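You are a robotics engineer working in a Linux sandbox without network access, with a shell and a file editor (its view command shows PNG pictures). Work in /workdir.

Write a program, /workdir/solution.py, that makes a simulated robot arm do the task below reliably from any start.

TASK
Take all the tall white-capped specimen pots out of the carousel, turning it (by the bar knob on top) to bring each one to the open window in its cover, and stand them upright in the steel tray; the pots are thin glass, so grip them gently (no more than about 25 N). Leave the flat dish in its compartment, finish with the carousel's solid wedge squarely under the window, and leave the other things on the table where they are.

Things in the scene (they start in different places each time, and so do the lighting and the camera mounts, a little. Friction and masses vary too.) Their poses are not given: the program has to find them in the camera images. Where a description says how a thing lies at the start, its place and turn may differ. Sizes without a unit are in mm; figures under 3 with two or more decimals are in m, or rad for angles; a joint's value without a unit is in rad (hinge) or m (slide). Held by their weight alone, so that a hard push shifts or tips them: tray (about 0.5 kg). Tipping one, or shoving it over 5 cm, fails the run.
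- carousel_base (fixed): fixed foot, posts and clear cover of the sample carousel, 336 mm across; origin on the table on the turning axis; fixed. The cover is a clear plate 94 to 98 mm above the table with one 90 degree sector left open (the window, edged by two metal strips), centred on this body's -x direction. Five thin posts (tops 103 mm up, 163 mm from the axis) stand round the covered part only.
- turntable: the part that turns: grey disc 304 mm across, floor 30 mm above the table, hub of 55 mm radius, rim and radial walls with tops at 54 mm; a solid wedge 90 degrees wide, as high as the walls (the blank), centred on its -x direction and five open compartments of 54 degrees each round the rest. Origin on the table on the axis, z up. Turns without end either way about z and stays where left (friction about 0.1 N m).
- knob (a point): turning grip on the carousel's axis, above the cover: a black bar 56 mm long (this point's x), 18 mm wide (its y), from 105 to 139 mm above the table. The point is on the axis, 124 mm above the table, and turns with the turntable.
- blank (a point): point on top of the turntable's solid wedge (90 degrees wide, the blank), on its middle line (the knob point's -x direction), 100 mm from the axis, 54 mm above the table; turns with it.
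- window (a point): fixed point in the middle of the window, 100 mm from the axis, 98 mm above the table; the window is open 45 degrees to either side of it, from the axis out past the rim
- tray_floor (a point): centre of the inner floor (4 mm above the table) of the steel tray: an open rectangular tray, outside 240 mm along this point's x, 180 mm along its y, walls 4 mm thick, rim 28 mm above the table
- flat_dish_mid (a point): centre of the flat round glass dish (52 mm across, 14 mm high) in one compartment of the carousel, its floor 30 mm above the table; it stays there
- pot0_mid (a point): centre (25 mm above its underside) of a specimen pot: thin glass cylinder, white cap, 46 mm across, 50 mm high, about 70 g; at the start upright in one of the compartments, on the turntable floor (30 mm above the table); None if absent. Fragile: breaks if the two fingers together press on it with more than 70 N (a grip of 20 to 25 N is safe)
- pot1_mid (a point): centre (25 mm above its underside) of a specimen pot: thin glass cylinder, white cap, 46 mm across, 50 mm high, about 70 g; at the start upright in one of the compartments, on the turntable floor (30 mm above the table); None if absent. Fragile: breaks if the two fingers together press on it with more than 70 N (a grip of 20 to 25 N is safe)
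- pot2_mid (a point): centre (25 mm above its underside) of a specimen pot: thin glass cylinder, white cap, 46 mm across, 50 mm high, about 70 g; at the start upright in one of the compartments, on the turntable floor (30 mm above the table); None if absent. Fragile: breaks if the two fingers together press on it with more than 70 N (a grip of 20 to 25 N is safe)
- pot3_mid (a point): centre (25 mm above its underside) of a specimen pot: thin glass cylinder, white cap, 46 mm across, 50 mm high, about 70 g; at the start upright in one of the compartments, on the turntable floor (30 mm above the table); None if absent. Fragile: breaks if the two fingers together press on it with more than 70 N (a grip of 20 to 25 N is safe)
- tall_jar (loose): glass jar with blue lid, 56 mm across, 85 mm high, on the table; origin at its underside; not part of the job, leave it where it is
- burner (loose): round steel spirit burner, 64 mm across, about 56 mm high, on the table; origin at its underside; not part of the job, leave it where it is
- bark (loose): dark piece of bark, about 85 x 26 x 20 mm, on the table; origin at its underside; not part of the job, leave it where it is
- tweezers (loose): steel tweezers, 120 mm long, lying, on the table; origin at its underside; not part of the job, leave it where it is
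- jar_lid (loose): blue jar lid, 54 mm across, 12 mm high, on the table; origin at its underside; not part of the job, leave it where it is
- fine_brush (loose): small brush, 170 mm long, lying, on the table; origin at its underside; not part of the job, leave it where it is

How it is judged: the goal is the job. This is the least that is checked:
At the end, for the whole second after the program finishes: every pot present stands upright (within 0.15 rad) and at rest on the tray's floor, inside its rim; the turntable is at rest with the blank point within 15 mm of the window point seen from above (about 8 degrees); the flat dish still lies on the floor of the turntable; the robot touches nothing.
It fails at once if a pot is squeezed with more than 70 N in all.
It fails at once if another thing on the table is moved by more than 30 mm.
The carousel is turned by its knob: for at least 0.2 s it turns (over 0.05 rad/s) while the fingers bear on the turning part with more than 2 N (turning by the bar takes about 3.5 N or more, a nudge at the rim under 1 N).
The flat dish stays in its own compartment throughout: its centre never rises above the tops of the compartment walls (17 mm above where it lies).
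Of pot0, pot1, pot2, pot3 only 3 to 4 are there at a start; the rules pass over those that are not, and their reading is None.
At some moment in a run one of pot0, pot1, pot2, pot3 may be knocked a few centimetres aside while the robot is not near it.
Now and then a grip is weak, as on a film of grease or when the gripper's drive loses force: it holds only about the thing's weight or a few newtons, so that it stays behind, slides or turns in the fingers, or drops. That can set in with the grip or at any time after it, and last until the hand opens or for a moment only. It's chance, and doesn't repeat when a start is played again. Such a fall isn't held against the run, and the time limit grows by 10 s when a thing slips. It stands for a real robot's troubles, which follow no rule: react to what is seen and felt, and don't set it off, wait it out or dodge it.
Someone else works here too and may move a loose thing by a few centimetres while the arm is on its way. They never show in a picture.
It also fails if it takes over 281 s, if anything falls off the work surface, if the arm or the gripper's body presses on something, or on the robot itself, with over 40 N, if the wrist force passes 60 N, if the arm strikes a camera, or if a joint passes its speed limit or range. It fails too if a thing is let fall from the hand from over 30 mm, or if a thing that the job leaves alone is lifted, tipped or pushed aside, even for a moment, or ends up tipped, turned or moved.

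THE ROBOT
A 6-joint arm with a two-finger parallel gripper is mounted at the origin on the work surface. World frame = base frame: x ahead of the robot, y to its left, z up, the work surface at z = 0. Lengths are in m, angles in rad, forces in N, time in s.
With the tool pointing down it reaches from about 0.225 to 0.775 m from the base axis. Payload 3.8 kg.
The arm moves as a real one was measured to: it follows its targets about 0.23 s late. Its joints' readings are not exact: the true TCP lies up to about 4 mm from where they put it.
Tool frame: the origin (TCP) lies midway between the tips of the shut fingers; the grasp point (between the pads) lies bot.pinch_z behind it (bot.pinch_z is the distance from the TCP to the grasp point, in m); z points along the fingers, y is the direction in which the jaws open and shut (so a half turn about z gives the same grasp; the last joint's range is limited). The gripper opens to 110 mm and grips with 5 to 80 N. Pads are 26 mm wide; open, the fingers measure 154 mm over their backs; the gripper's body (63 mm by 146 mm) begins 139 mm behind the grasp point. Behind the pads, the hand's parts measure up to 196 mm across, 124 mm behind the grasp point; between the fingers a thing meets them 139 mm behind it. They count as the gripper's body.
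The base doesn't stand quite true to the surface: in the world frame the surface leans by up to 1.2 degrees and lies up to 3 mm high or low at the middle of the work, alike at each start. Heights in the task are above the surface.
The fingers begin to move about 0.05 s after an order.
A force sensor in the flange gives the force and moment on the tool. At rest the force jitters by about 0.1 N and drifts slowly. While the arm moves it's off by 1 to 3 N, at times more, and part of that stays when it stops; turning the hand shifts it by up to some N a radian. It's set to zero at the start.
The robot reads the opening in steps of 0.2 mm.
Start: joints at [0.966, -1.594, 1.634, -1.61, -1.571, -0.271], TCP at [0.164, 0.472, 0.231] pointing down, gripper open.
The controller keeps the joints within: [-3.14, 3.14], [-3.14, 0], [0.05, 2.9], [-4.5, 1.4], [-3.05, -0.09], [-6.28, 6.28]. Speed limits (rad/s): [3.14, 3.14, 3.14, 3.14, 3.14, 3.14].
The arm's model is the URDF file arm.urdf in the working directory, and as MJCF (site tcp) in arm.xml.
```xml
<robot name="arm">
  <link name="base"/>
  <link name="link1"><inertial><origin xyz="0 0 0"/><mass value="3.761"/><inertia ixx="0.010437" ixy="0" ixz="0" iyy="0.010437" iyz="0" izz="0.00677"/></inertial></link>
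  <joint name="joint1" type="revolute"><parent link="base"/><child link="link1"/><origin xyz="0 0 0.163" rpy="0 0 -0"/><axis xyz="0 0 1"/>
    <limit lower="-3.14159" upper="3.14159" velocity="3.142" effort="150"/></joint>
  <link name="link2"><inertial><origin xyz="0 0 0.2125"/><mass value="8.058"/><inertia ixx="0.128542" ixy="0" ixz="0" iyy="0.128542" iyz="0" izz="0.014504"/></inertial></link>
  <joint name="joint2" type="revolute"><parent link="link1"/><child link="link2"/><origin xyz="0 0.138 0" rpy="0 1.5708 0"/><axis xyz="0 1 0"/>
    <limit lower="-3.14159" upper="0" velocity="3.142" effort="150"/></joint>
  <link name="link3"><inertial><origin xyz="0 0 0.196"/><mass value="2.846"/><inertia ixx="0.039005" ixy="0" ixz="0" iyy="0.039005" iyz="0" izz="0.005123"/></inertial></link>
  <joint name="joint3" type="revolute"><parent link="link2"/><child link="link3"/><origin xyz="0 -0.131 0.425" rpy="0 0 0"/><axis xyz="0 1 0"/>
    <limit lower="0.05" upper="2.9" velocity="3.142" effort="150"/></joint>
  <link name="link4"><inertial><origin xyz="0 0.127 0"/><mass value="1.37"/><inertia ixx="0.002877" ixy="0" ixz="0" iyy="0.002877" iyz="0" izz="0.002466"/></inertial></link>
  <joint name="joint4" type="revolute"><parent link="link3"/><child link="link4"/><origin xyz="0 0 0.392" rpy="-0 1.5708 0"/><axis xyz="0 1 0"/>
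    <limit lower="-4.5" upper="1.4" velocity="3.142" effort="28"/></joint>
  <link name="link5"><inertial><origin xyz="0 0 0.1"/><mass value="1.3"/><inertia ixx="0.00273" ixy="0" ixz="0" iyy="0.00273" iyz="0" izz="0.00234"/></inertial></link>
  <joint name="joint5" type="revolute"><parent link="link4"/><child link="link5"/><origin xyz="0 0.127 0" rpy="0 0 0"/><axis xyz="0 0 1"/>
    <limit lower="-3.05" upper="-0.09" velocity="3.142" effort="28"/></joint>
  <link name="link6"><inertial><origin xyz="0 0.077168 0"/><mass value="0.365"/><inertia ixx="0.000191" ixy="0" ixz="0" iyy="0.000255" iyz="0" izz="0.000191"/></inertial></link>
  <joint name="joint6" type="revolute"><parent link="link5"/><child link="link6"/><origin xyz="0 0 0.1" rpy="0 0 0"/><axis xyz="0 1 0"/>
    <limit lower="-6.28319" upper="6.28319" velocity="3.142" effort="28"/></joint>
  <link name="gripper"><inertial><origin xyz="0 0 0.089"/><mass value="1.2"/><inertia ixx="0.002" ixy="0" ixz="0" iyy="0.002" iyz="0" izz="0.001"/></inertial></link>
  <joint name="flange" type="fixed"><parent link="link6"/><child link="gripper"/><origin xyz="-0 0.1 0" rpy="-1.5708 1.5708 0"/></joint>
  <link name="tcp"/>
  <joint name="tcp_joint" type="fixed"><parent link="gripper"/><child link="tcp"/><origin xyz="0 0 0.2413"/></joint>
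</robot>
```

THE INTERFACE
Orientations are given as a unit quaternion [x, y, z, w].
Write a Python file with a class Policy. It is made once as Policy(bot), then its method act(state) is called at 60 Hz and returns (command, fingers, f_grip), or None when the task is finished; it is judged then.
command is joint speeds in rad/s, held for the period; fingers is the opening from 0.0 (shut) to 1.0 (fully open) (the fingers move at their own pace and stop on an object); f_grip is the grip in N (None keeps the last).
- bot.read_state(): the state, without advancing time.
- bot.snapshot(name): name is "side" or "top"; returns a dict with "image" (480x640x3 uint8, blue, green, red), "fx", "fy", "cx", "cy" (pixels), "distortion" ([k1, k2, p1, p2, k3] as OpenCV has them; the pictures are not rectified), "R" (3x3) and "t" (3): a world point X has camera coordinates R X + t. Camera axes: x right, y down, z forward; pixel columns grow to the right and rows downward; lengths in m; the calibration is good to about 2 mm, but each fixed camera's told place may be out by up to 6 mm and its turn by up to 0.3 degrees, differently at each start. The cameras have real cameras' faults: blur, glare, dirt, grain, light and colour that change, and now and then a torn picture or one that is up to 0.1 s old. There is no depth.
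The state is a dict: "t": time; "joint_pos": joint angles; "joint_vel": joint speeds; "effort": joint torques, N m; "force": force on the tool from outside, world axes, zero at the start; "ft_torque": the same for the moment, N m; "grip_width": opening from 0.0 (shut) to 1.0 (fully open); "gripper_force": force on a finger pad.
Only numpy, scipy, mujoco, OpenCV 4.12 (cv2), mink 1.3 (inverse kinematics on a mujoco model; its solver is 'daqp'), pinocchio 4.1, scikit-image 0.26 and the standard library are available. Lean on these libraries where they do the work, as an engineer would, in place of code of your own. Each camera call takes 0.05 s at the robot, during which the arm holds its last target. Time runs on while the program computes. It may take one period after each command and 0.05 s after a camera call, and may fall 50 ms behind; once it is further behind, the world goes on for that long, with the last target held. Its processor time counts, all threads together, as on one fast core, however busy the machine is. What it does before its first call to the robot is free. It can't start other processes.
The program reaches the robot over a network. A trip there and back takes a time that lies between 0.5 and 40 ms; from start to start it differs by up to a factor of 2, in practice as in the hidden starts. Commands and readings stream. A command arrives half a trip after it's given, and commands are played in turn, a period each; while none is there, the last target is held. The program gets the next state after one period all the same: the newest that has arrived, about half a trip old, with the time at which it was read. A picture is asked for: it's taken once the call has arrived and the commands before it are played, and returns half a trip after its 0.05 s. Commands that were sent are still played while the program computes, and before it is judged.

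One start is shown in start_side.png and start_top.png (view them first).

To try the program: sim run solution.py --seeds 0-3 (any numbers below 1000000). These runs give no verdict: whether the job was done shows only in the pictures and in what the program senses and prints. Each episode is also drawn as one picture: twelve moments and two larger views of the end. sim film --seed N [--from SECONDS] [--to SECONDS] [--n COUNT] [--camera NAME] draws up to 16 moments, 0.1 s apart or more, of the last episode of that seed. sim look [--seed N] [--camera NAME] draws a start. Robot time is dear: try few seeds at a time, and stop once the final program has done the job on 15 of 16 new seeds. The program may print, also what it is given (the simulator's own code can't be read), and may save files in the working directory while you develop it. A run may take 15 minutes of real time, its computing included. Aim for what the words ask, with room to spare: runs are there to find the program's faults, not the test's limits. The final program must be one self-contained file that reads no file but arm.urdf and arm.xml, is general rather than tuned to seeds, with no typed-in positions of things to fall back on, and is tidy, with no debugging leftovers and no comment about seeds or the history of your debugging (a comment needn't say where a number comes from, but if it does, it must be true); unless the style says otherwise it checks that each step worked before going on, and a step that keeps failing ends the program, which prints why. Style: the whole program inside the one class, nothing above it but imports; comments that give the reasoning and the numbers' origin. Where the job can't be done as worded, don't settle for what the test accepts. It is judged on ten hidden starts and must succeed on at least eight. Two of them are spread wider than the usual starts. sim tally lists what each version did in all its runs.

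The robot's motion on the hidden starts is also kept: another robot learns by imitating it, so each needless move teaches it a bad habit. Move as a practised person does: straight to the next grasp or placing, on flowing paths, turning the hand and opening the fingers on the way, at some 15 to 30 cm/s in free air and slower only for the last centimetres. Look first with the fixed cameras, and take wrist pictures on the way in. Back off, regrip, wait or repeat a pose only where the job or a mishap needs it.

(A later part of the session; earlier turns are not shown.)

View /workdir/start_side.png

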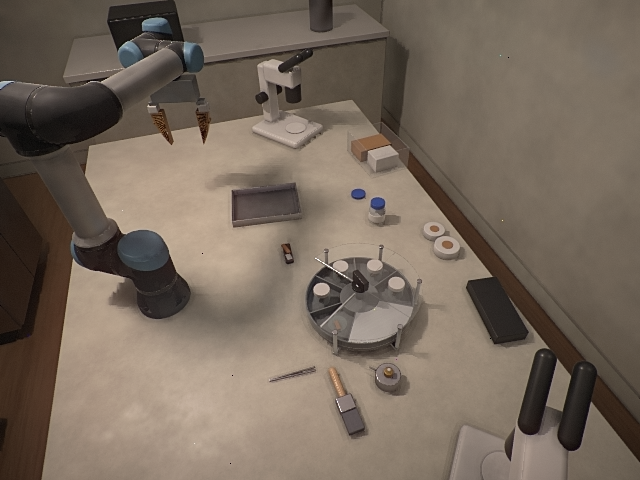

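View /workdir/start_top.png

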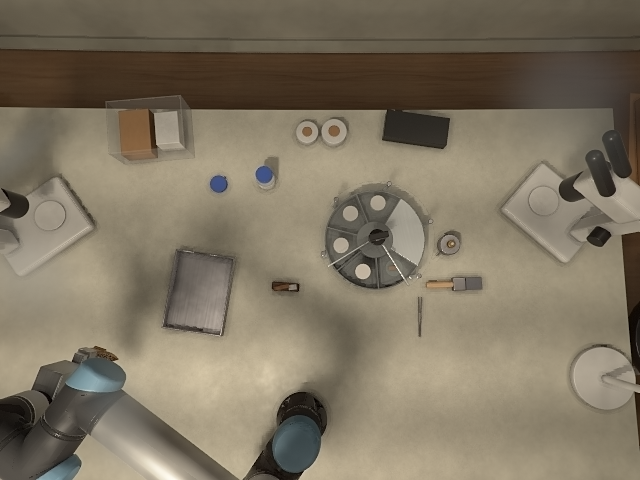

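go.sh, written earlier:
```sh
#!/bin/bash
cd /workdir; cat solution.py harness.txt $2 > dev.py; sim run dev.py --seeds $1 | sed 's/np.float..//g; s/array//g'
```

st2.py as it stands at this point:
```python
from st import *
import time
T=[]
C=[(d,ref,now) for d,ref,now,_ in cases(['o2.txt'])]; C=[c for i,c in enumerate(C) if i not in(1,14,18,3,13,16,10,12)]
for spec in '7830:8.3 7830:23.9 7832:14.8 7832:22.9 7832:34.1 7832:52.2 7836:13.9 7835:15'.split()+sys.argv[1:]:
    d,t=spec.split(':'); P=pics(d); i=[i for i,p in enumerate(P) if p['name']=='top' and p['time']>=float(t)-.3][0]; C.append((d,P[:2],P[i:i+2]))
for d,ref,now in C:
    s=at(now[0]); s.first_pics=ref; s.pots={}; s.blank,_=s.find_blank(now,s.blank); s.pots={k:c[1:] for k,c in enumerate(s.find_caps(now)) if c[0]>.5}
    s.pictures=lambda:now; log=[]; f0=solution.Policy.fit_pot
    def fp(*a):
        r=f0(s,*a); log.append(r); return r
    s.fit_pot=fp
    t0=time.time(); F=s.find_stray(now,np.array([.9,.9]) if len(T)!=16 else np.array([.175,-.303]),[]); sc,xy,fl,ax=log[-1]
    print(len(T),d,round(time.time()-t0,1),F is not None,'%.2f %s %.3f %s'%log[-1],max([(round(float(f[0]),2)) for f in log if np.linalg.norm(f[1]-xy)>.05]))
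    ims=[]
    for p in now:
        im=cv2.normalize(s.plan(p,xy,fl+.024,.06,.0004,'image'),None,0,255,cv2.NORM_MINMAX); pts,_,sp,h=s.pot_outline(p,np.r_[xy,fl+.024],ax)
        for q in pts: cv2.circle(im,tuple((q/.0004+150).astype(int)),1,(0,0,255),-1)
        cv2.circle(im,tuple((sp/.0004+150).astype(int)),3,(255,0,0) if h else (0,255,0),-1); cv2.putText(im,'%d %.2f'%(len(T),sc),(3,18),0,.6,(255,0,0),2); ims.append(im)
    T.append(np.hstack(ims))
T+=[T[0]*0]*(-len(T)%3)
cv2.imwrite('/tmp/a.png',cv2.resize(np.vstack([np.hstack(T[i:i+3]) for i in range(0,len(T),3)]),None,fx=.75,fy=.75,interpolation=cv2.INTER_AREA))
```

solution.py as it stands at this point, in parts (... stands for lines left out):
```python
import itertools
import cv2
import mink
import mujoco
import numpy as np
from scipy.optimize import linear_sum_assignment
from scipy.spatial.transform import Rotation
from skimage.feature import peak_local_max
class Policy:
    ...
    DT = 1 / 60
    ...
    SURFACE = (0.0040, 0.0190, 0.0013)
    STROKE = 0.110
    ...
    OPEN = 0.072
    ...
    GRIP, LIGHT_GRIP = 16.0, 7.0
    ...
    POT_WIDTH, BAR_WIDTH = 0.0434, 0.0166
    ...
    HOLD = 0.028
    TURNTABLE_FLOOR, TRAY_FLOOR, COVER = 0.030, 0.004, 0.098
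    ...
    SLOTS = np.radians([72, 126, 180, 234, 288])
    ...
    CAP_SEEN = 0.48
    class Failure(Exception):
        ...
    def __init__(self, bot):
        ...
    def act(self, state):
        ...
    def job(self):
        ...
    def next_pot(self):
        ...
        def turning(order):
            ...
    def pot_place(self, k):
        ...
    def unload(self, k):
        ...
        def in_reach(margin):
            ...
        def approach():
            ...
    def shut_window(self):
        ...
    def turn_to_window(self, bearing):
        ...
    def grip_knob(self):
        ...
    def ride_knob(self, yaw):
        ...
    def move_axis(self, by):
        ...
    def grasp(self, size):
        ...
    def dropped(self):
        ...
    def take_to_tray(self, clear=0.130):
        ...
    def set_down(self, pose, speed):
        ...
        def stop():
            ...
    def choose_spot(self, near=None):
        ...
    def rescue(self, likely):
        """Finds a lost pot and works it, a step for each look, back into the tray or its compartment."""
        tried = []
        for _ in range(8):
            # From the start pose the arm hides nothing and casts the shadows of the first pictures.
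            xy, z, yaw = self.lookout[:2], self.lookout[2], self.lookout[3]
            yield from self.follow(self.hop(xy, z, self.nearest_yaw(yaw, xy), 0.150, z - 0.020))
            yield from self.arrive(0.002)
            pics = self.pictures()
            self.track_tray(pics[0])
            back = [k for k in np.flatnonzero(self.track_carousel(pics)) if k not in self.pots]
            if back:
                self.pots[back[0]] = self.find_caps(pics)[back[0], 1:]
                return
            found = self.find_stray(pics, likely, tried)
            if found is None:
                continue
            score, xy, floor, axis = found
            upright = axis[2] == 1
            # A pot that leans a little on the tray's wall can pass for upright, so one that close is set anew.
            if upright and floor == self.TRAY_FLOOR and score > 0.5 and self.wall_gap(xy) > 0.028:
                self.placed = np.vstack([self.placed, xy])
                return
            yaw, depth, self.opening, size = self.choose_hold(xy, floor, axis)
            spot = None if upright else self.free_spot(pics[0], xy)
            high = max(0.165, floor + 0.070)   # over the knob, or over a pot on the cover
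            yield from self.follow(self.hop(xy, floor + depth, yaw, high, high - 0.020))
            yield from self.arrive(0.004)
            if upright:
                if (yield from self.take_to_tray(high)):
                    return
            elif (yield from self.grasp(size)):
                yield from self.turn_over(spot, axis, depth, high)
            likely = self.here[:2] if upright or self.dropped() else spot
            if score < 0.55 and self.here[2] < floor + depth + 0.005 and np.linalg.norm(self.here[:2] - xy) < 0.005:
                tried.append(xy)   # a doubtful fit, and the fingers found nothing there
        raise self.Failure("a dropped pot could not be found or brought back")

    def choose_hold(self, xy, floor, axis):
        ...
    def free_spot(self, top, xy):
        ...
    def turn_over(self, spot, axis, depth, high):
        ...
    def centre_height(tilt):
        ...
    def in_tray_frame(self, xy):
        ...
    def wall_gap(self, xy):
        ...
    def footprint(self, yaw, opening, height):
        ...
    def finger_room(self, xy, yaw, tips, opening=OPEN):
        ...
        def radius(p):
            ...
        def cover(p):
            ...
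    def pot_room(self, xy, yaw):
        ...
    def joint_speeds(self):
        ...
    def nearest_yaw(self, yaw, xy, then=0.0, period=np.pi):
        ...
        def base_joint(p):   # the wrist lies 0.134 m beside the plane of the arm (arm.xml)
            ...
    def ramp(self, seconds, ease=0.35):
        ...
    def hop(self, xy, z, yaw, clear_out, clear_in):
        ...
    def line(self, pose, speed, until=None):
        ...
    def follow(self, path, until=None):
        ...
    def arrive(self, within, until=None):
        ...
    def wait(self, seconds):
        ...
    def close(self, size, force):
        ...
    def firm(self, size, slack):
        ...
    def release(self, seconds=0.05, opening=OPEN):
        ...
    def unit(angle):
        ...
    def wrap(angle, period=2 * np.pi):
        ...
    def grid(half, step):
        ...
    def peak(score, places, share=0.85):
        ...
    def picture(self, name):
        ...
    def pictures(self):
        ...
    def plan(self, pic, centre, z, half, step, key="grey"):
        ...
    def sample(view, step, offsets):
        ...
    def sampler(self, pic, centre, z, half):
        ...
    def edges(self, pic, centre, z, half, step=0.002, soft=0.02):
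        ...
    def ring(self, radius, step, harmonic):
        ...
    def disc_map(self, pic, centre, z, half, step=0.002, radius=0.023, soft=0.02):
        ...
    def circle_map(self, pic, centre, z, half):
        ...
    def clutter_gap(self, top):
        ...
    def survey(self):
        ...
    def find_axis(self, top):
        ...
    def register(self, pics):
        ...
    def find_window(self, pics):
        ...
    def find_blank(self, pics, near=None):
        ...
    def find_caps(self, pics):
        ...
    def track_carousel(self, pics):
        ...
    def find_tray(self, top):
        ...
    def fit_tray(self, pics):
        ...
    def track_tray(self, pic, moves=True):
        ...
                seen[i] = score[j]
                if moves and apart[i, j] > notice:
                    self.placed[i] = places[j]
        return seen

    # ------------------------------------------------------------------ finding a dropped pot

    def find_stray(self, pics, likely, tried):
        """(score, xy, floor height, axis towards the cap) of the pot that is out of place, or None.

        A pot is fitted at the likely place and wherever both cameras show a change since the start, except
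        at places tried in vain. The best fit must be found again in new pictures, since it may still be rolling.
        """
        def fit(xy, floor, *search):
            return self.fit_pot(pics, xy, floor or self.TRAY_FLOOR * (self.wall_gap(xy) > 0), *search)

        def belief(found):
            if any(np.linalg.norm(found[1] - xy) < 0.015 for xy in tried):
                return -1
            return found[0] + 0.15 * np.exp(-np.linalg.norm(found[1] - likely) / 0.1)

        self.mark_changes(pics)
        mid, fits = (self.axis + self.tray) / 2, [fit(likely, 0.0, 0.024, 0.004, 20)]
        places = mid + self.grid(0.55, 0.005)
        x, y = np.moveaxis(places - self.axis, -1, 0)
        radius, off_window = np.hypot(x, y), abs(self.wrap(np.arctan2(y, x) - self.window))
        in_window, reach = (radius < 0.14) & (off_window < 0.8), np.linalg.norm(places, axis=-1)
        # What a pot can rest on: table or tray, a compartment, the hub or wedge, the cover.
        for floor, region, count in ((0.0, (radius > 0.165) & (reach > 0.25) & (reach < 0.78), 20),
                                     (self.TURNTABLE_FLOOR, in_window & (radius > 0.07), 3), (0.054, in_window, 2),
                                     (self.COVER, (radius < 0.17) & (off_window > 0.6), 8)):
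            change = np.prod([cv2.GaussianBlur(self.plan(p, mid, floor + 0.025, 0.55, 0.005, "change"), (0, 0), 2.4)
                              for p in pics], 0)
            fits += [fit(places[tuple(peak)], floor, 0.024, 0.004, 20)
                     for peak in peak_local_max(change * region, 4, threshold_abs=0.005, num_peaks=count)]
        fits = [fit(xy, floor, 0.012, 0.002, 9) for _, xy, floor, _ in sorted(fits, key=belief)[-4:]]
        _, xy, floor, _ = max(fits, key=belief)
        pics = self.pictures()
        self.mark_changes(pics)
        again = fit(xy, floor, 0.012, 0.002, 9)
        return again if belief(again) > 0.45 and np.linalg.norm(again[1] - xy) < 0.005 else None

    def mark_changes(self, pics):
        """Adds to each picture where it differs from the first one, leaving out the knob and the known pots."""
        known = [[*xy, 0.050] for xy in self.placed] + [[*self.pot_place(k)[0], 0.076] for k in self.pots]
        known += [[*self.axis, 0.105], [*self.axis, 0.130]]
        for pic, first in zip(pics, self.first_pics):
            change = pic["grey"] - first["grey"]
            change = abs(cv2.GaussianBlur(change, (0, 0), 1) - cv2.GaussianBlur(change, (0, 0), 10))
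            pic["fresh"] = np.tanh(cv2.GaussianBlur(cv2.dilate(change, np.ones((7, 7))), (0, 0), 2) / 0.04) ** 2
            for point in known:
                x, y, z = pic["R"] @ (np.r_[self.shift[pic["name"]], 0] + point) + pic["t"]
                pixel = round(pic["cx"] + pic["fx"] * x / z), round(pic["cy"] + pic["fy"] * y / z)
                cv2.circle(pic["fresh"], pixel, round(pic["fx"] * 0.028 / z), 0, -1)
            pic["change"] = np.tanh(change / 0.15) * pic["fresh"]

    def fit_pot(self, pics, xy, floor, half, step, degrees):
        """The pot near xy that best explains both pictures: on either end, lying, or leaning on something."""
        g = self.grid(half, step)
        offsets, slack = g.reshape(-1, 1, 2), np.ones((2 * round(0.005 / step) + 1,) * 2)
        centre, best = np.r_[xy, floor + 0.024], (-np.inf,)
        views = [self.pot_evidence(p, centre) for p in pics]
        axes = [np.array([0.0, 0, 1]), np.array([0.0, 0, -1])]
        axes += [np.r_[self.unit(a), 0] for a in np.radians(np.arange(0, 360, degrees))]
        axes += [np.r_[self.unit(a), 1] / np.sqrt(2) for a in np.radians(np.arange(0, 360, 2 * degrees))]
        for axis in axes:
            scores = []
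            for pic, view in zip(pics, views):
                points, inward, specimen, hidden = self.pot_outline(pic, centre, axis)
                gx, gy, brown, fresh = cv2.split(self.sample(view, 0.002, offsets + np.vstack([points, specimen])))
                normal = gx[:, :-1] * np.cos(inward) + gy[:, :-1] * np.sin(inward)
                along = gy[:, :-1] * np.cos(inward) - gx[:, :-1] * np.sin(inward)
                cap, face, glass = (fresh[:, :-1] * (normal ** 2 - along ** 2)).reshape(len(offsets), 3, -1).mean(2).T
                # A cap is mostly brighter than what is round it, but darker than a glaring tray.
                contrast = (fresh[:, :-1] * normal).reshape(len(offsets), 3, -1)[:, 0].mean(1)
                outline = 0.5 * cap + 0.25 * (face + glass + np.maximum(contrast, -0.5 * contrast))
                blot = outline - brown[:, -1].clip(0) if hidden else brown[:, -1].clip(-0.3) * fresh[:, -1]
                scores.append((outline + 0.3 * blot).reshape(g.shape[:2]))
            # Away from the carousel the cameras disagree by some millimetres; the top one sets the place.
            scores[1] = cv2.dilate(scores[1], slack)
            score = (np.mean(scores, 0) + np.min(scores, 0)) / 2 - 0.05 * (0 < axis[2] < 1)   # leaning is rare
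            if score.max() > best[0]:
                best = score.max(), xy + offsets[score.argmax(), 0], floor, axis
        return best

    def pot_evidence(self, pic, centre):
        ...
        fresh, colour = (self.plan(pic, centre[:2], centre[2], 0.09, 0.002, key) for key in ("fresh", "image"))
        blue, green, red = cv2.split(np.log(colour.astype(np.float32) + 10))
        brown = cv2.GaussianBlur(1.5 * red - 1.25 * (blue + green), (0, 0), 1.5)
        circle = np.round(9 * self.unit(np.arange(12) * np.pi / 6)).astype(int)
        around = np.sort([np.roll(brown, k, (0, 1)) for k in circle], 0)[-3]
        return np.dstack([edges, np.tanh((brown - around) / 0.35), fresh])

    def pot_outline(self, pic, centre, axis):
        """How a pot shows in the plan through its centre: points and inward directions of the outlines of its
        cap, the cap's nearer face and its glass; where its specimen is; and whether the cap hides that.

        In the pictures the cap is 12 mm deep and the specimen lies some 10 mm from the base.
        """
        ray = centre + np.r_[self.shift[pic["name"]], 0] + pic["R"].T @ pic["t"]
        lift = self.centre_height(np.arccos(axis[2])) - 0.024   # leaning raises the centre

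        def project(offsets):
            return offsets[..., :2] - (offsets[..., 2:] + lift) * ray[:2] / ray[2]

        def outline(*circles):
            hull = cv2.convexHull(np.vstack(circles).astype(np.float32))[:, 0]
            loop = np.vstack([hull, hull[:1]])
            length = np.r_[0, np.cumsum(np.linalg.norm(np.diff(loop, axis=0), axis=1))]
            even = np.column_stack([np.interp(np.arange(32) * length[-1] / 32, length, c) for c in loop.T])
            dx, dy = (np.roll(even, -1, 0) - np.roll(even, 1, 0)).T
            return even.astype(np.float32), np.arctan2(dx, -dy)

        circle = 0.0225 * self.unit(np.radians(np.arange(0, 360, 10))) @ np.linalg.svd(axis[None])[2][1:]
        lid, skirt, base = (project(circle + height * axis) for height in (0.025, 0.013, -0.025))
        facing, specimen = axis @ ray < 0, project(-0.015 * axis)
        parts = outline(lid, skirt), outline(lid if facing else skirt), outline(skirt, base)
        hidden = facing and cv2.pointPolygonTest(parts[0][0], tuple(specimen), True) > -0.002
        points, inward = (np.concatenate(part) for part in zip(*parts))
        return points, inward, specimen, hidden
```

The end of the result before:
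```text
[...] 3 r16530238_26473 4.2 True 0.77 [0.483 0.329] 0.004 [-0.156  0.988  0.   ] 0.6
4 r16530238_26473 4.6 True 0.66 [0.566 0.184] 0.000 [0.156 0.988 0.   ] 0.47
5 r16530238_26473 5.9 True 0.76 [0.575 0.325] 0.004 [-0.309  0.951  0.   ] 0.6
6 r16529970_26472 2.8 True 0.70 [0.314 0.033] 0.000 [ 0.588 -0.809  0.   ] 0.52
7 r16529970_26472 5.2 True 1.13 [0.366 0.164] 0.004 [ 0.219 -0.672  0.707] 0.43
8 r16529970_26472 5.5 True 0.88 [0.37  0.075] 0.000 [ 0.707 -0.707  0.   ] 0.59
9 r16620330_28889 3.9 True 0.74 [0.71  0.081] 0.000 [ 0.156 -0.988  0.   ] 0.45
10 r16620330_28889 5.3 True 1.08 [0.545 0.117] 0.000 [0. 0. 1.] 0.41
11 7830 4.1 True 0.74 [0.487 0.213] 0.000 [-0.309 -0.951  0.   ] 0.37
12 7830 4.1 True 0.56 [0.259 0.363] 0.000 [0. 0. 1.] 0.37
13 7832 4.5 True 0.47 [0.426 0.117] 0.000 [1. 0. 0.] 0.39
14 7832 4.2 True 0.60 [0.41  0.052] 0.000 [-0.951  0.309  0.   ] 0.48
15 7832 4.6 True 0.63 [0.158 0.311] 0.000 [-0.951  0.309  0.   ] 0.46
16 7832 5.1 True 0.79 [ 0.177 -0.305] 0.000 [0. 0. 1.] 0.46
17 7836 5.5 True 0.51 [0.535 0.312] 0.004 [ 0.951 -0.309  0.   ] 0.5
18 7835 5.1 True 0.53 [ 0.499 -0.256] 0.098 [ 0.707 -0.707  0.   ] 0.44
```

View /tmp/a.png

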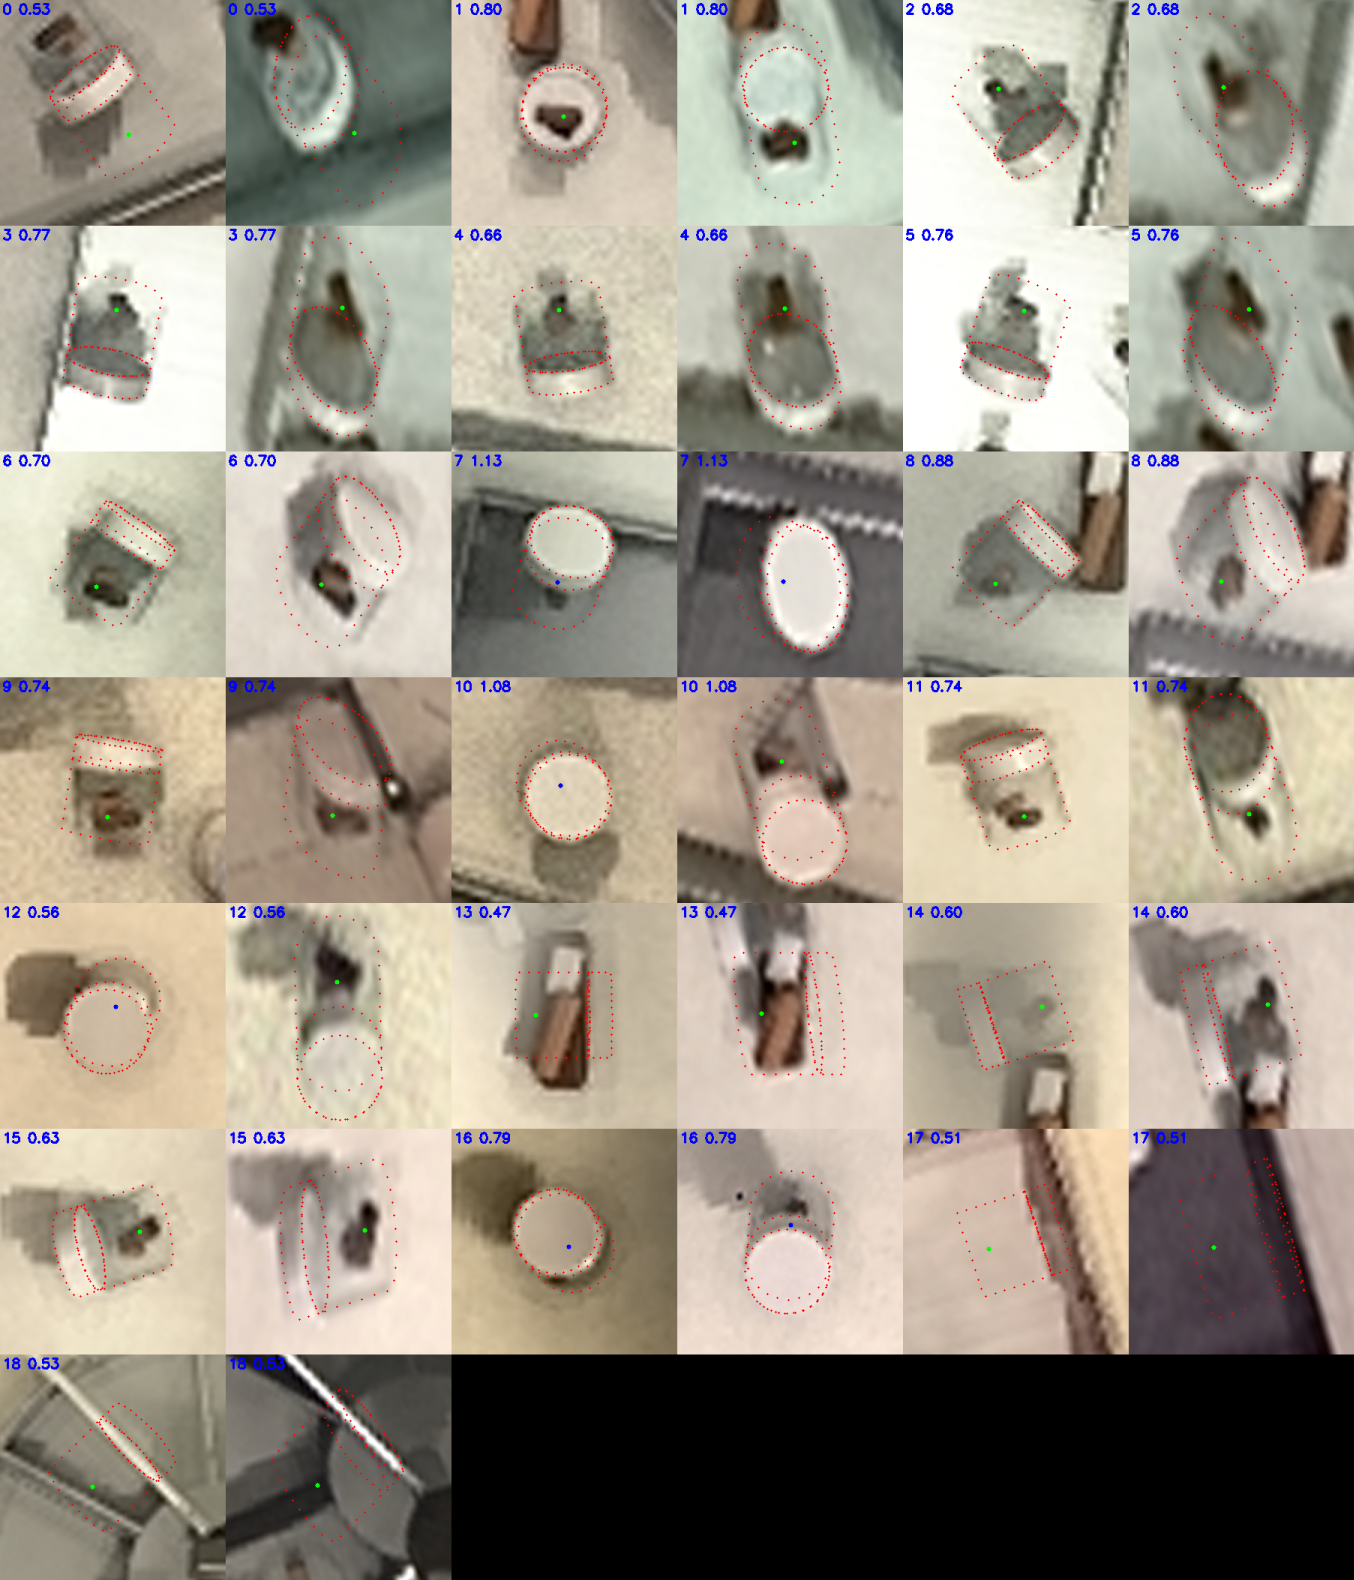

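```bash
cd /workdir; python3 - <<'E'
s=open('solution.py').read()
i=s.index("    def find_stray("); j=s.index("    def mark_changes")
s=s[:i]+'''    def find_stray(self, pics, likely, tried):
        """(score, xy, floor height, axis towards the cap) of the pot that is out of place, or None.

        The reach is searched in tiles, where both cameras show a change since the start, with a bias
        to the likely place and without the places tried in vain.
        """
        def bias(places):
            fits = 0.15 * np.exp(-np.linalg.norm(places - likely, axis=-1) / 0.1)
            return fits - sum(np.linalg.norm(places - xy, axis=-1) < 0.015 for xy in tried)

        def belief(fit):
            return fit[0] + bias(fit[1])

        self.mark_changes(pics)
        fits, half = [], 0.080
        for floor in (0.0, self.TURNTABLE_FLOOR, 0.054, self.COVER):
            for centre in self.axis + half + self.grid(10 * half, 2 * half).reshape(-1, 2):
                free = self.can_rest(centre + self.grid(half, 0.008), floor)
                if free.any() and (free * np.prod([self.plan(p, centre, floor + 0.025, half, 0.008, "fresh")
                                                   for p in pics], 0)).max() > 0.3:
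                    fits.append(self.fit_pot(pics, centre, floor, half, 20, bias))
        if not fits:
            return None
        fits = [self.fit_pot(pics, xy, floor, 0.012, 9, bias) for _, xy, floor, _ in sorted(fits, key=belief)[-4:]]
        _, xy, floor, _ = max(fits, key=belief)
        # A toppled pot may still be rolling: it must be found at the same place in new pictures.
        pics = self.pictures()
        self.mark_changes(pics)
        score, again, _, axis = fit = self.fit_pot(pics, xy, floor, 0.012, 9, bias)
        if belief(fit) < 0.5 or np.linalg.norm(again - xy) > 0.005:
            return None
        return score, again, self.TRAY_FLOOR if self.wall_gap(again) > 0 else floor, axis

    def can_rest(self, places, floor):
        """Where a pot's centre can be over the table or tray, a compartment, the hub or wedge, or the cover."""
        x, y = np.moveaxis(places - self.axis, -1, 0)
        radius, bearing, reach = np.hypot(x, y), np.arctan2(y, x), np.linalg.norm(places, axis=-1)
        in_window = abs(self.wrap(bearing - self.window)) < np.pi / 4
        if floor == 0:
            return (radius > 0.170) & (abs(self.wall_gap(places) + 0.002) > 0.012) & (reach > 0.25) & (reach < 0.78)
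        if floor == self.COVER:
            return (radius > 0.040) & (radius < 0.168) & ~in_window
        in_slot = (abs(self.wrap(bearing[..., None] - self.blank - self.SLOTS)).min(-1) < 0.3) & (radius > 0.072)
        return in_window & (radius > 0.040) & (radius < 0.135) & (in_slot == (floor == self.TURNTABLE_FLOOR))

'''+s[j:]
s=s.replace('''            pic["change"] = np.tanh(change / 0.15) * pic["fresh"]\n''','')
i=s.index("    def fit_pot("); j=s.index("    def pot_outline")
s=s[:i]+'''    def fit_pot(self, pics, xy, floor, half, degrees, bias):
        """The pot near xy that best explains both pictures: on either end, lying, or leaning on something."""
        places = xy + self.grid(half, 0.002)
        prior = bias(places) - ~self.can_rest(places, floor)
        centre, n = np.r_[xy, floor + 0.024], 35   # seen slantwise, a pot spans up to 35 pixels from its centre
        views = [self.pot_evidence(p, centre, half + n * 0.002) for p in pics]
        axes = [np.array([0.0, 0, 1]), np.array([0.0, 0, -1])]
        axes += [np.r_[self.unit(a), 0] for a in np.radians(np.arange(0, 360, degrees))]
        axes += [np.r_[self.unit(a), 1] / np.sqrt(2) for a in np.radians(np.arange(0, 360, 2 * degrees))]
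        fits = []
        for axis in axes:
            scores = []
            for pic, (edges, lines, brown, fresh) in zip(pics, views):
                points, inward, specimen, hidden = self.pot_outline(pic, centre, axis)
                pixels = np.round(np.vstack([points, specimen]) / 0.002 + n).clip(0, 2 * n).astype(int)
                col, row = pixels[:-1].T
                on_lines, on_cap = np.zeros((2, 2 * n + 1, 2 * n + 1, 2), np.float32)
                np.add.at(on_lines, (row, col), self.unit(2 * inward) * np.repeat([0.5, 0.25, 0.25], 32)[:, None] / 32)
                np.add.at(on_cap, (row[:32], col[:32]), self.unit(inward[:32]) / 32)
                # A cap is mostly brighter than what is round it, but darker than a glaring tray.
                contrast = cv2.matchTemplate(edges, on_cap, cv2.TM_CCORR)
                outline = cv2.matchTemplate(lines, on_lines, cv2.TM_CCORR) + 0.25 * np.maximum(contrast, -0.5 * contrast)
                there = tuple(slice(k, k + len(places)) for k in pixels[-1, ::-1])
                blot = outline - brown[there].clip(0) if hidden else brown[there].clip(-0.3) * fresh[there]
                scores.append(outline + 0.3 * blot)
            # Away from the carousel the cameras disagree by some millimetres; the top one sets the place.
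            top, side = scores[0], cv2.dilate(scores[1], np.ones((5, 5)))
            score = (top + side) / 4 + np.minimum(top, side) / 2 - 0.05 * (0 < axis[2] < 1)   # leaning is rare
            best = np.unravel_index((score + prior).argmax(), score.shape)
            fits.append((score[best] + prior[best], score[best], places[best], floor, axis))
        return max(fits, key=lambda fit: fit[0])[1:]

    def pot_evidence(self, pic, centre, half):
        """Plans round centre: new edges, the same without their sign, compact dark brown blots, and change."""
        gx, gy = cv2.split(self.edges(pic, centre[:2], centre[2], half, soft=0.005))
        fresh, colour = (self.plan(pic, centre[:2], centre[2], half, 0.002, key) for key in ("fresh", "image"))
        blue, green, red = cv2.split(np.log(colour.astype(np.float32) + 10))
        brown = cv2.GaussianBlur(1.5 * red - 1.25 * (blue + green), (0, 0), 1.5)
        circle = np.round(9 * self.unit(np.arange(12) * np.pi / 6)).astype(int)
        around = np.sort([np.roll(brown, k, (0, 1)) for k in circle], 0)[-3]
        return (cv2.merge([fresh * gx, fresh * gy]), cv2.merge([fresh * (gx * gx - gy * gy), fresh * 2 * gx * gy]),
                np.tanh((brown - around) / 0.35), fresh)

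'''+s[j:]
open('solution.py','w').write(s)
E
python3 st2.py
```

View /tmp/a.png

```text
0 r16529980_26469 19.3 True 0.93 [0.454 0.295] 0.000 [0.588 0.809 0.   ] 0.43
1 r16529980_26469 16.7 True 0.86 [0.376 0.115] 0.000 [ 0.  0. -1.] 0.56
2 r16530238_26473 13.2 True 0.70 [0.649 0.345] 0.000 [0.588 0.809 0.   ] 0.45
3 r16530238_26473 16.6 True 0.77 [0.484 0.331] 0.000 [-0.156  0.988  0.   ] 0.62
4 r16530238_26473 17.5 True 0.67 [0.564 0.183] 0.000 [0.156 0.988 0.   ] 0.51
5 r16530238_26473 20.4 True 0.75 [0.576 0.327] 0.000 [-0.309  0.951  0.   ] 0.64
6 r16529970_26472 15.1 True 0.73 [0.315 0.034] 0.000 [ 0.588 -0.809  0.   ] 0.52
7 r16529970_26472 21.1 True 1.19 [0.366 0.166] 0.000 [ 0.219 -0.672  0.707] 0.48
8 r16529970_26472 15.9 True 0.93 [0.4  0.05] 0.000 [-0.707  0.707  0.   ] 0.48
9 r16620330_28889 15.7 True 0.74 [0.708 0.081] 0.000 [ 0.156 -0.988  0.   ] 0.46
10 r16620330_28889 14.1 True 1.08 [0.545 0.118] 0.000 [0. 0. 1.] 0.45
11 7830 15.8 True 0.76 [0.486 0.213] 0.000 [-0.309 -0.951  0.   ] 0.42
12 7830 17.1 True 0.60 [0.26  0.359] 0.000 [0. 0. 1.] 0.43
13 7832 20.4 True 0.63 [0.41  0.052] 0.000 [-0.951  0.309  0.   ] 0.48
14 7832 20.5 True 0.61 [0.41  0.052] 0.000 [-0.951  0.309  0.   ] 0.49
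15 7832 25.9 True 0.67 [0.158 0.312] 0.000 [-0.951  0.309  0.   ] 0.48
16 7832 26.3 True 0.82 [ 0.176 -0.306] 0.000 [0. 0. 1.] 0.49
17 7836 21.5 True 0.82 [0.454 0.232] 0.000 [0.416 0.572 0.707] 0.5
18 7835 23.1 False 0.59 [0.537 0.167] 0.000 [0. 0. 1.] 0.51
```

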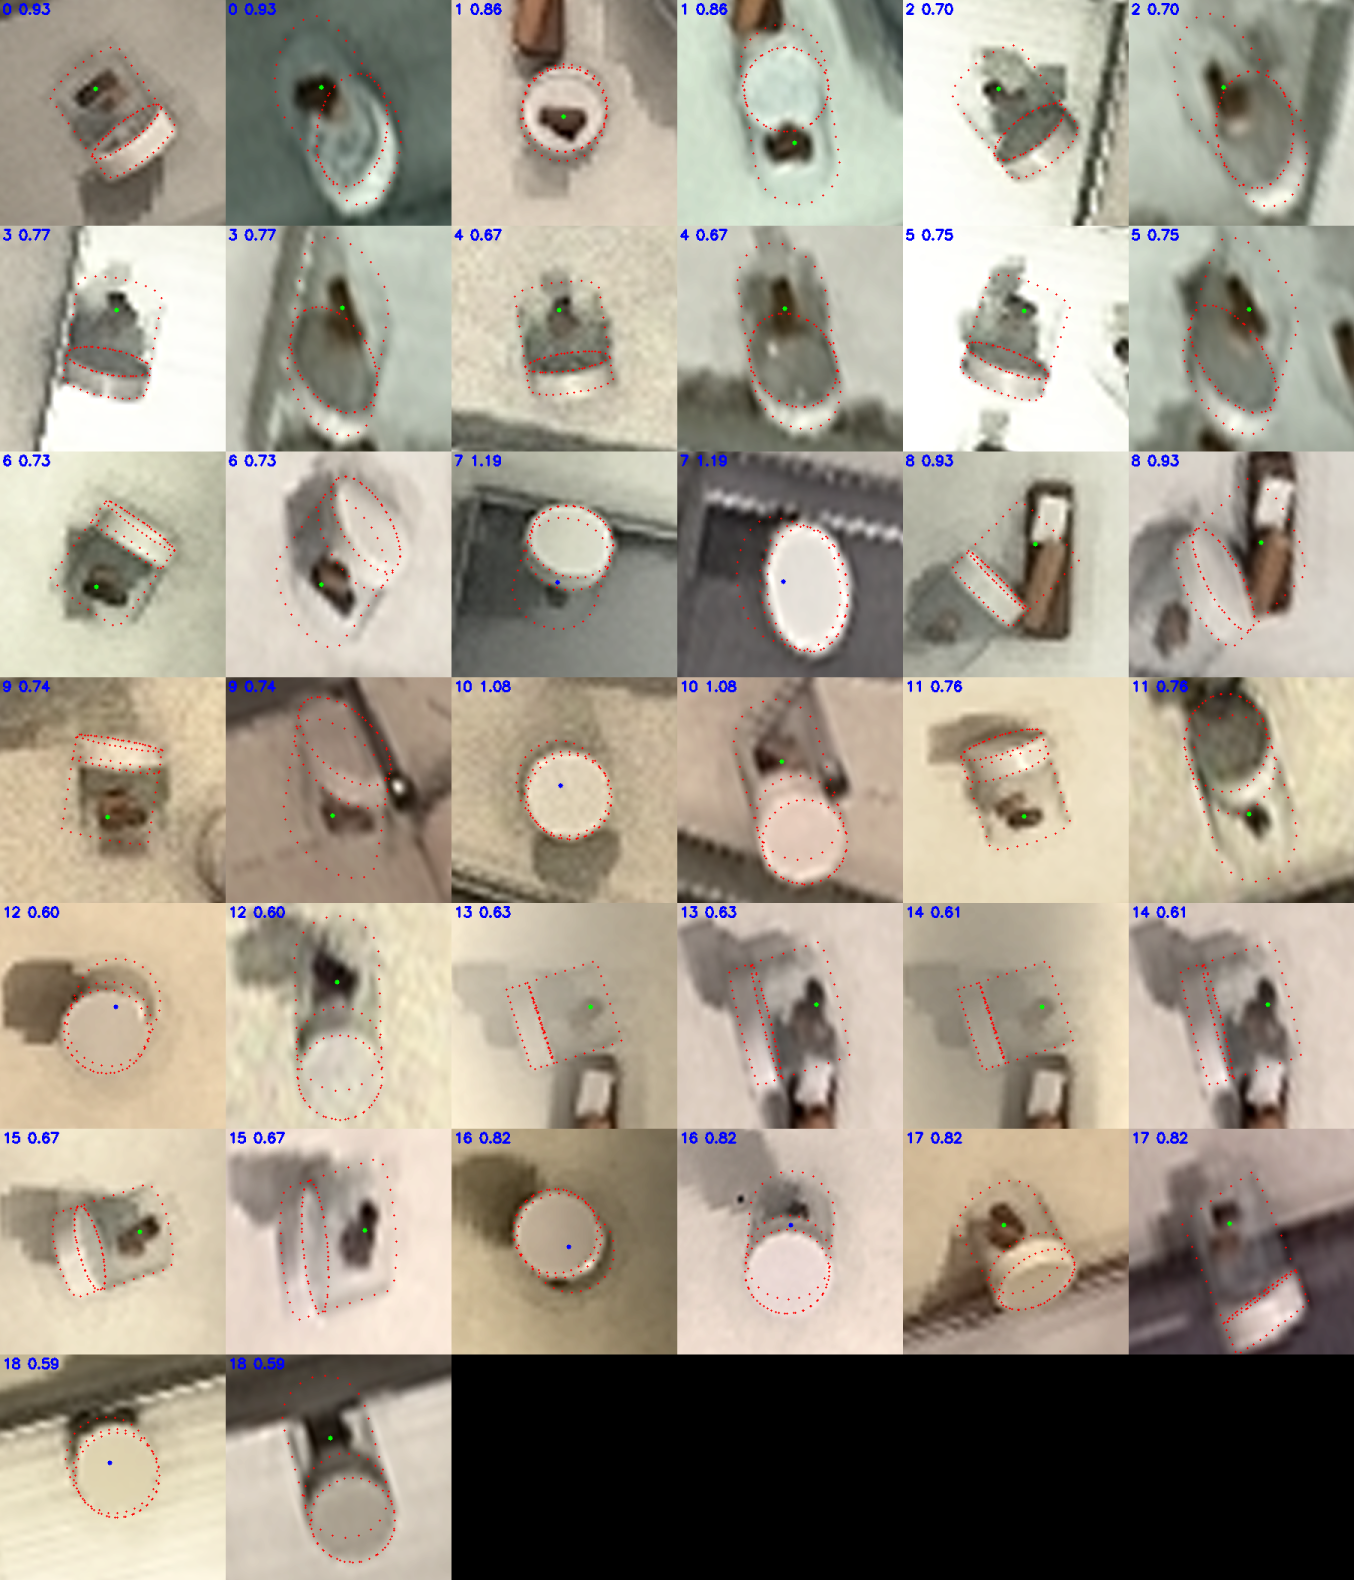

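```bash
cd /workdir; python3 - <<'E'
s=open('solution.py').read()
def rep(a,b):
    global s
    assert s.count(a)==1,(s.count(a),a)
    s=s.replace(a,b)
i=s.index("    def find_stray("); j=s.index("    def can_rest")
s=s[:i]+'''    def find_stray(self, pics, likely, tried):
        """(score, xy, floor height, axis towards the cap) of the pot that is out of place, or None.

        Tiles in which both cameras show a change since the start are searched, outwards from the likely
        place. Pots scored 0.6 or more and other things about 0.5 or less.
        """
        def bias(places):
            nearness = 0.15 * np.exp(-np.linalg.norm(places - likely, axis=-1) / 0.1)
            return nearness - 0.3 * sum(np.linalg.norm(places - xy, axis=-1) < 0.015 for xy in tried)

        def belief(fit):
            return fit[0] + bias(fit[1])

        self.mark_changes(pics)
        fits, half = [], 0.080
        tiles = sorted(self.grid(8 * half, 2 * half).reshape(-1, 2), key=np.linalg.norm)
        for centre, floor in itertools.product(likely + tiles, (0.0, self.TURNTABLE_FLOOR, 0.054, self.COVER)):
            free = self.can_rest(centre + self.grid(half, 0.008), floor)
            changed = np.prod([self.plan(p, centre, floor + 0.025, half, 0.008, "fresh") for p in pics], 0)
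            if (free * changed).max() > 0.3:
                fits.append(self.fit_pot(pics, centre, floor, half, 20, bias))
                if belief(fits[-1]) > 0.72:
                    break
        if not fits:
            return None
        fits = [self.fit_pot(pics, xy, floor, 0.020, 9, bias) for _, xy, floor, _ in sorted(fits, key=belief)[-3:]]
        _, xy, floor, _ = max(fits, key=belief)
        # A toppled pot may still be rolling: it must be found at the same place in new pictures.
        pics = self.pictures()
        self.mark_changes(pics)
        score, again, _, axis = fit = self.fit_pot(pics, xy, floor, 0.020, 9, bias)
        if belief(fit) < 0.52 or np.linalg.norm(again - xy) > 0.007:
            return None
        return score, again, self.TRAY_FLOOR if self.wall_gap(again) > 0 else floor, axis

'''+s[j:]
rep('''            if score < 0.55 and self.here[2] < floor + depth + 0.005 and np.linalg.norm(self.here[:2] - xy) < 0.005:
                tried.append(xy)   # a doubtful fit, and the fingers found nothing there''','''            if np.linalg.norm(self.here - [*xy, floor + depth]) < 0.005:
                tried.append(xy)   # the hand has not moved on: its fingers found nothing there''')
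rep("likely = self.here[:2] if upright or self.dropped() else spot","likely = self.here[:2]")
rep("            yaw, depth, self.opening, size = self.choose_hold(xy, floor, axis)\n","            yaw, depth, self.opening, size = self.choose_hold(xy, floor, axis)\n")
open('solution.py','w').write(s)
E
sed -i 's/np.array(\[.9,.9\]) if len(T)!=16 else np.array(\[.175,-.303\])/(s.axis+s.tray)\/2-[.05,0] if len(T)!=16 else np.array([.175,-.303])/' st2.py; python3 st2.py
./go.sh 23-28 drop.txt > o5.txt; grep -vE "^    (tray|car) " o5.txt | cut -c1-220
```

```text
0 r16529980_26469 7.6 True 0.94 [0.454 0.296] 0.000 [0.588 0.809 0.   ] 0.45
seed 23: ran (73.46 s, 2.12 s of it while the program computed)
  peaks (forces smoothed over 0.04 s; joint_speed as a share of its limit): {'wrist_N': 16.21, 'joint_speed': 0.56}; upsets: ['tray was moved 27 mm at 1.2 s', 'pot3 knocked at 35.6 s']
  printed:
    DIR runs/r18485277_15930
    SURVEY [ 0.5538 -0.0591] {'top': ([0.0026, 0.0002]), 'side': ([-0.0062, -0.0004])} [158.  58.] [0, 2, 3] [0.4335 0.3359] 2
    STAGED DROP 9.8667 [0.4283 0.2948 0.1503]
    A pot slipped from the fingers; looking for it.
    STRAY 12.2 ((0.7809019088745117), ([0.4284, 0.4281]), 0.004, ([0.309 , 0.9511, 0.    ]))
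    HOLD [(-0.31415926535897953), 0.028, 0.077, 0.048]
    SPOT [0.1952 0.3831]
    STRAY 21.6 ((0.7265423536300659), ([0.1932, 0.3811]), 0.0, ([0.309 , 0.9511, 0.    ]))
    HOLD [(1.2566370614359172), 0.009, 0.0724, 0.0434]
    SPOT [0.1589 0.3119]
    STRAY 36.4 ((1.0031161308288574), ([0.1258, 0.2609]), 0.0, ([0., 0., 1.]))
    HOLD [(-1.8325957145940461), 0.028, 0.0724, 0.0434]
    Done: 3 pots stand in the tray and the wedge is under the window.
seed 24: ran (74.96 s, 0.87 s of it while the program computed)
  peaks (forces smoothed over 0.04 s; joint_speed as a share of its limit): {'wrist_N': 14.82, 'joint_speed': 0.51}; upsets: ['tray was moved 35 mm at 9.8 s', 'pot1 knocked at 30.7 s']
  printed:
    DIR runs/r18485238_15931
    SURVEY [ 0.5625 -0.2023] {'top': ([-0.0009,  0.0052]), 'side': ([ 0.0021, -0.0122])} [180.  33.] [0, 2, 4] [0.6058 0.233 ] 2
    STAGED DROP 9.5667 [ 0.5031 -0.0331  0.1499]
    A pot slipped from the fingers; looking for it.
    STRAY 12.4 ((0.7832285165786743), ([0.5338, 0.0991]), 0.0, ([0.309 , 0.9511, 0.    ]))
    HOLD [(-1.8849555921538754), 0.009, 0.0724, 0.0434]
    SPOT [0.3196 0.2877]
    STRAY 28.2 ((0.9000998139381409), ([0.3266, 0.2956]), 0.0, ([0., 0., 1.]))
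    HOLD [(1.3089969389957472), 0.028, 0.0724, 0.0434]
    A pot slipped from the fingers; looking for it.
    A pot slipped from the fingers; looking for it.
    A pot slipped from the fingers; looking for it.
    A pot slipped from the fingers; looking for it.
    A pot slipped from the fingers; looking for it.
    A pot slipped from the fingers; looking for it.
    A pot slipped from the fingers; looking for it.
    A pot slipped from the fingers; looking for it.
    A pot slipped from the fingers; looking for it.
    A pot slipped from the fingers; looking for it.
    A pot slipped from the fingers; looking for it.
    Stopped: the job is not finished after twelve rounds.
seed 25: ran (58.53 s, 0.1 s of it while the program computed)
  peaks (forces smoothed over 0.04 s; joint_speed as a share of its limit): {'wrist_N': 14.66, 'joint_speed': 0.56}
  printed:
    DIR runs/r18485982_15932
    SURVEY [ 0.5631 -0.2147] {'top': ([-0.0022, -0.0014]), 'side': ([0.0051, 0.0032])} [174. 274.] [1, 2, 3, 4] [0.4725 0.1512] 2
    STAGED DROP 9.05 [ 0.4653 -0.2082  0.1029]
    A pot slipped from the fingers; looking for it.
    Done: 4 pots stand in the tray and the wedge is under the window.
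seed 26: ran (85.5 s, 2.66 s of it while the program computed)
  peaks (forces smoothed over 0.04 s; joint_speed as a share of its limit): {'wrist_N': 14.99, 'joint_speed': 0.64}; upsets: ['pot1 knocked at 56.4 s']
  printed:
    DIR runs/r18485571_15933
    SURVEY [ 0.4853 -0.2173] {'top': ([-0.0022,  0.001 ]), 'side': ([ 0.0051, -0.0022])} [192.  74.] [0, 1, 4] [0.5976 0.2321] 2
    The grip gave way in lifting; setting the pot back to grip it again.
    STAGED DROP 12.2833 [ 0.4754 -0.0774  0.15  ]
    A pot slipped from the fingers; looking for it.
    STRAY 15.3 ((0.8191512823104858), ([0.5669, 0.0974]), 0.0, ([ 0.,  0., -1.]))
    HOLD [(-1.8325957145940457), 0.028, 0.0724, 0.0434]
    SPOT [0.2898 0.261 ]
    STRAY 32.5 ((0.6923970580101013), ([0.2943, 0.2632]), 0.0, ([-0.7071, -0.7071,  0.    ]))
    HOLD [(0.7853981633974478), 0.009, 0.0724, 0.0434]
    SPOT [0.3041 0.3041]
    STRAY 46.4 ((0.6954455375671387), ([0.3056, 0.3056]), 0.0, ([0., 0., 1.]))
    HOLD [(1.3089969389957472), 0.028, 0.0724, 0.0434]
    Done: 3 pots stand in the tray and the wedge is under the window.
seed 27: ran (76.24 s, 0.79 s of it while the program computed)
  peaks (forces smoothed over 0.04 s; joint_speed as a share of its limit): {'wrist_N': 14.79, 'joint_speed': 0.57}; upsets: ['tray was moved 32 mm at 9.4 s']
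  printed:
    DIR runs/r18632442_20993
    SURVEY [ 0.6073 -0.1031] {'top': ([ 0.0028, -0.    ]), 'side': ([-0.0066,  0.0001])} [171.  63.] [0, 1, 2, 4] [0.5706 0.3148] 2
    STAGED DROP 9.9 [0.5209 0.2184 0.1502]
    A pot slipped from the fingers; looking for it.
    STRAY 12.4 ((0.7551119327545166), ([0.5279, 0.3492]), 0.004, ([0.1564, 0.9877, 0.    ]))
    HOLD [(-1.7278759594743858), 0.009, 0.0724, 0.0434]
    SPOT [0.2342 0.3606]
    STRAY 27.7 ((0.856293797492981), ([0.237 , 0.3596]), 0.0, ([0., 0., 1.]))
    HOLD [(1.3089969389957472), 0.028, 0.0724, 0.0434]
    The grip gave way in lifting; setting the pot back to grip it again.
    The grip on the pot is weak; gripping again.
    Done: 4 pots stand in the tray and the wedge is under the window.
seed 28: ran (79.74 s, 9.09 s of it while the program computed)
  peaks (forces smoothed over 0.04 s; joint_speed as a share of its limit): {'wrist_N': 17.67, 'joint_speed': 0.56}; upsets: ['pot2 knocked at 31.0 s']
  printed:
    DIR runs/r18661308_22241
    SURVEY [ 0.5474 -0.0295] {'top': ([-0.0001,  0.0025]), 'side': ([ 0.0002, -0.0057])} [153. 312.] [0, 1, 3, 4] [0.5266 0.3079] 2
    STAGED DROP 8.825 [0.4901 0.1208 0.1499]
    A pot slipped from the fingers; looking for it.
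    STRAY 11.4 ((0.6189662218093872), ([0.5891, 0.1791]), 0.0, ([-0.7071, -0.7071,  0.    ]))
    HOLD [(-2.3561944901923453), 0.009, 0.061399999999999996, 0.0434]
    SPOT [0.2342 0.3606]
    STRAY 34.9 ((0.9033551216125488), ([0.233 , 0.3656]), 0.0, ([0., 0., 1.]))
    HOLD [(-1.832595714594046), 0.028, 0.0724, 0.0434]
    Done: 4 pots stand in the tray and the wedge is under the window.
seed 23 drawn, picture: /workdir/pics/film_58_23.png
seed 24 drawn, picture: /workdir/pics/film_58_24.png
seed 25 drawn, picture: /workdir/pics/film_58_25.png
seed 26 drawn, picture: /workdir/pics/film_58_26.png
seed 27 drawn, picture: /workdir/pics/film_58_27.png
seed 28 drawn, picture: /workdir/pics/film_58_28.png
6 run
Traceback (most recent call last):
  File "/workdir/st2.py", line 14, in <module>
    print(len(T),d,round(time.time()-t0,1),F is not None,'%.2f %s %.3f %s'%log[-1],max([(round(float(f[0]),2)) for f in log if np.linalg.norm(f[1]-xy)>.05]))
                                                                                   ~~~^^^^^^^^^^^^^^^^^^^^^^^^^^^^^^^^^^^^^^^^^^^^^^^^^^^^^^^^^^^^^^^^^^^^^^
ValueError: max() iterable argument is empty
```

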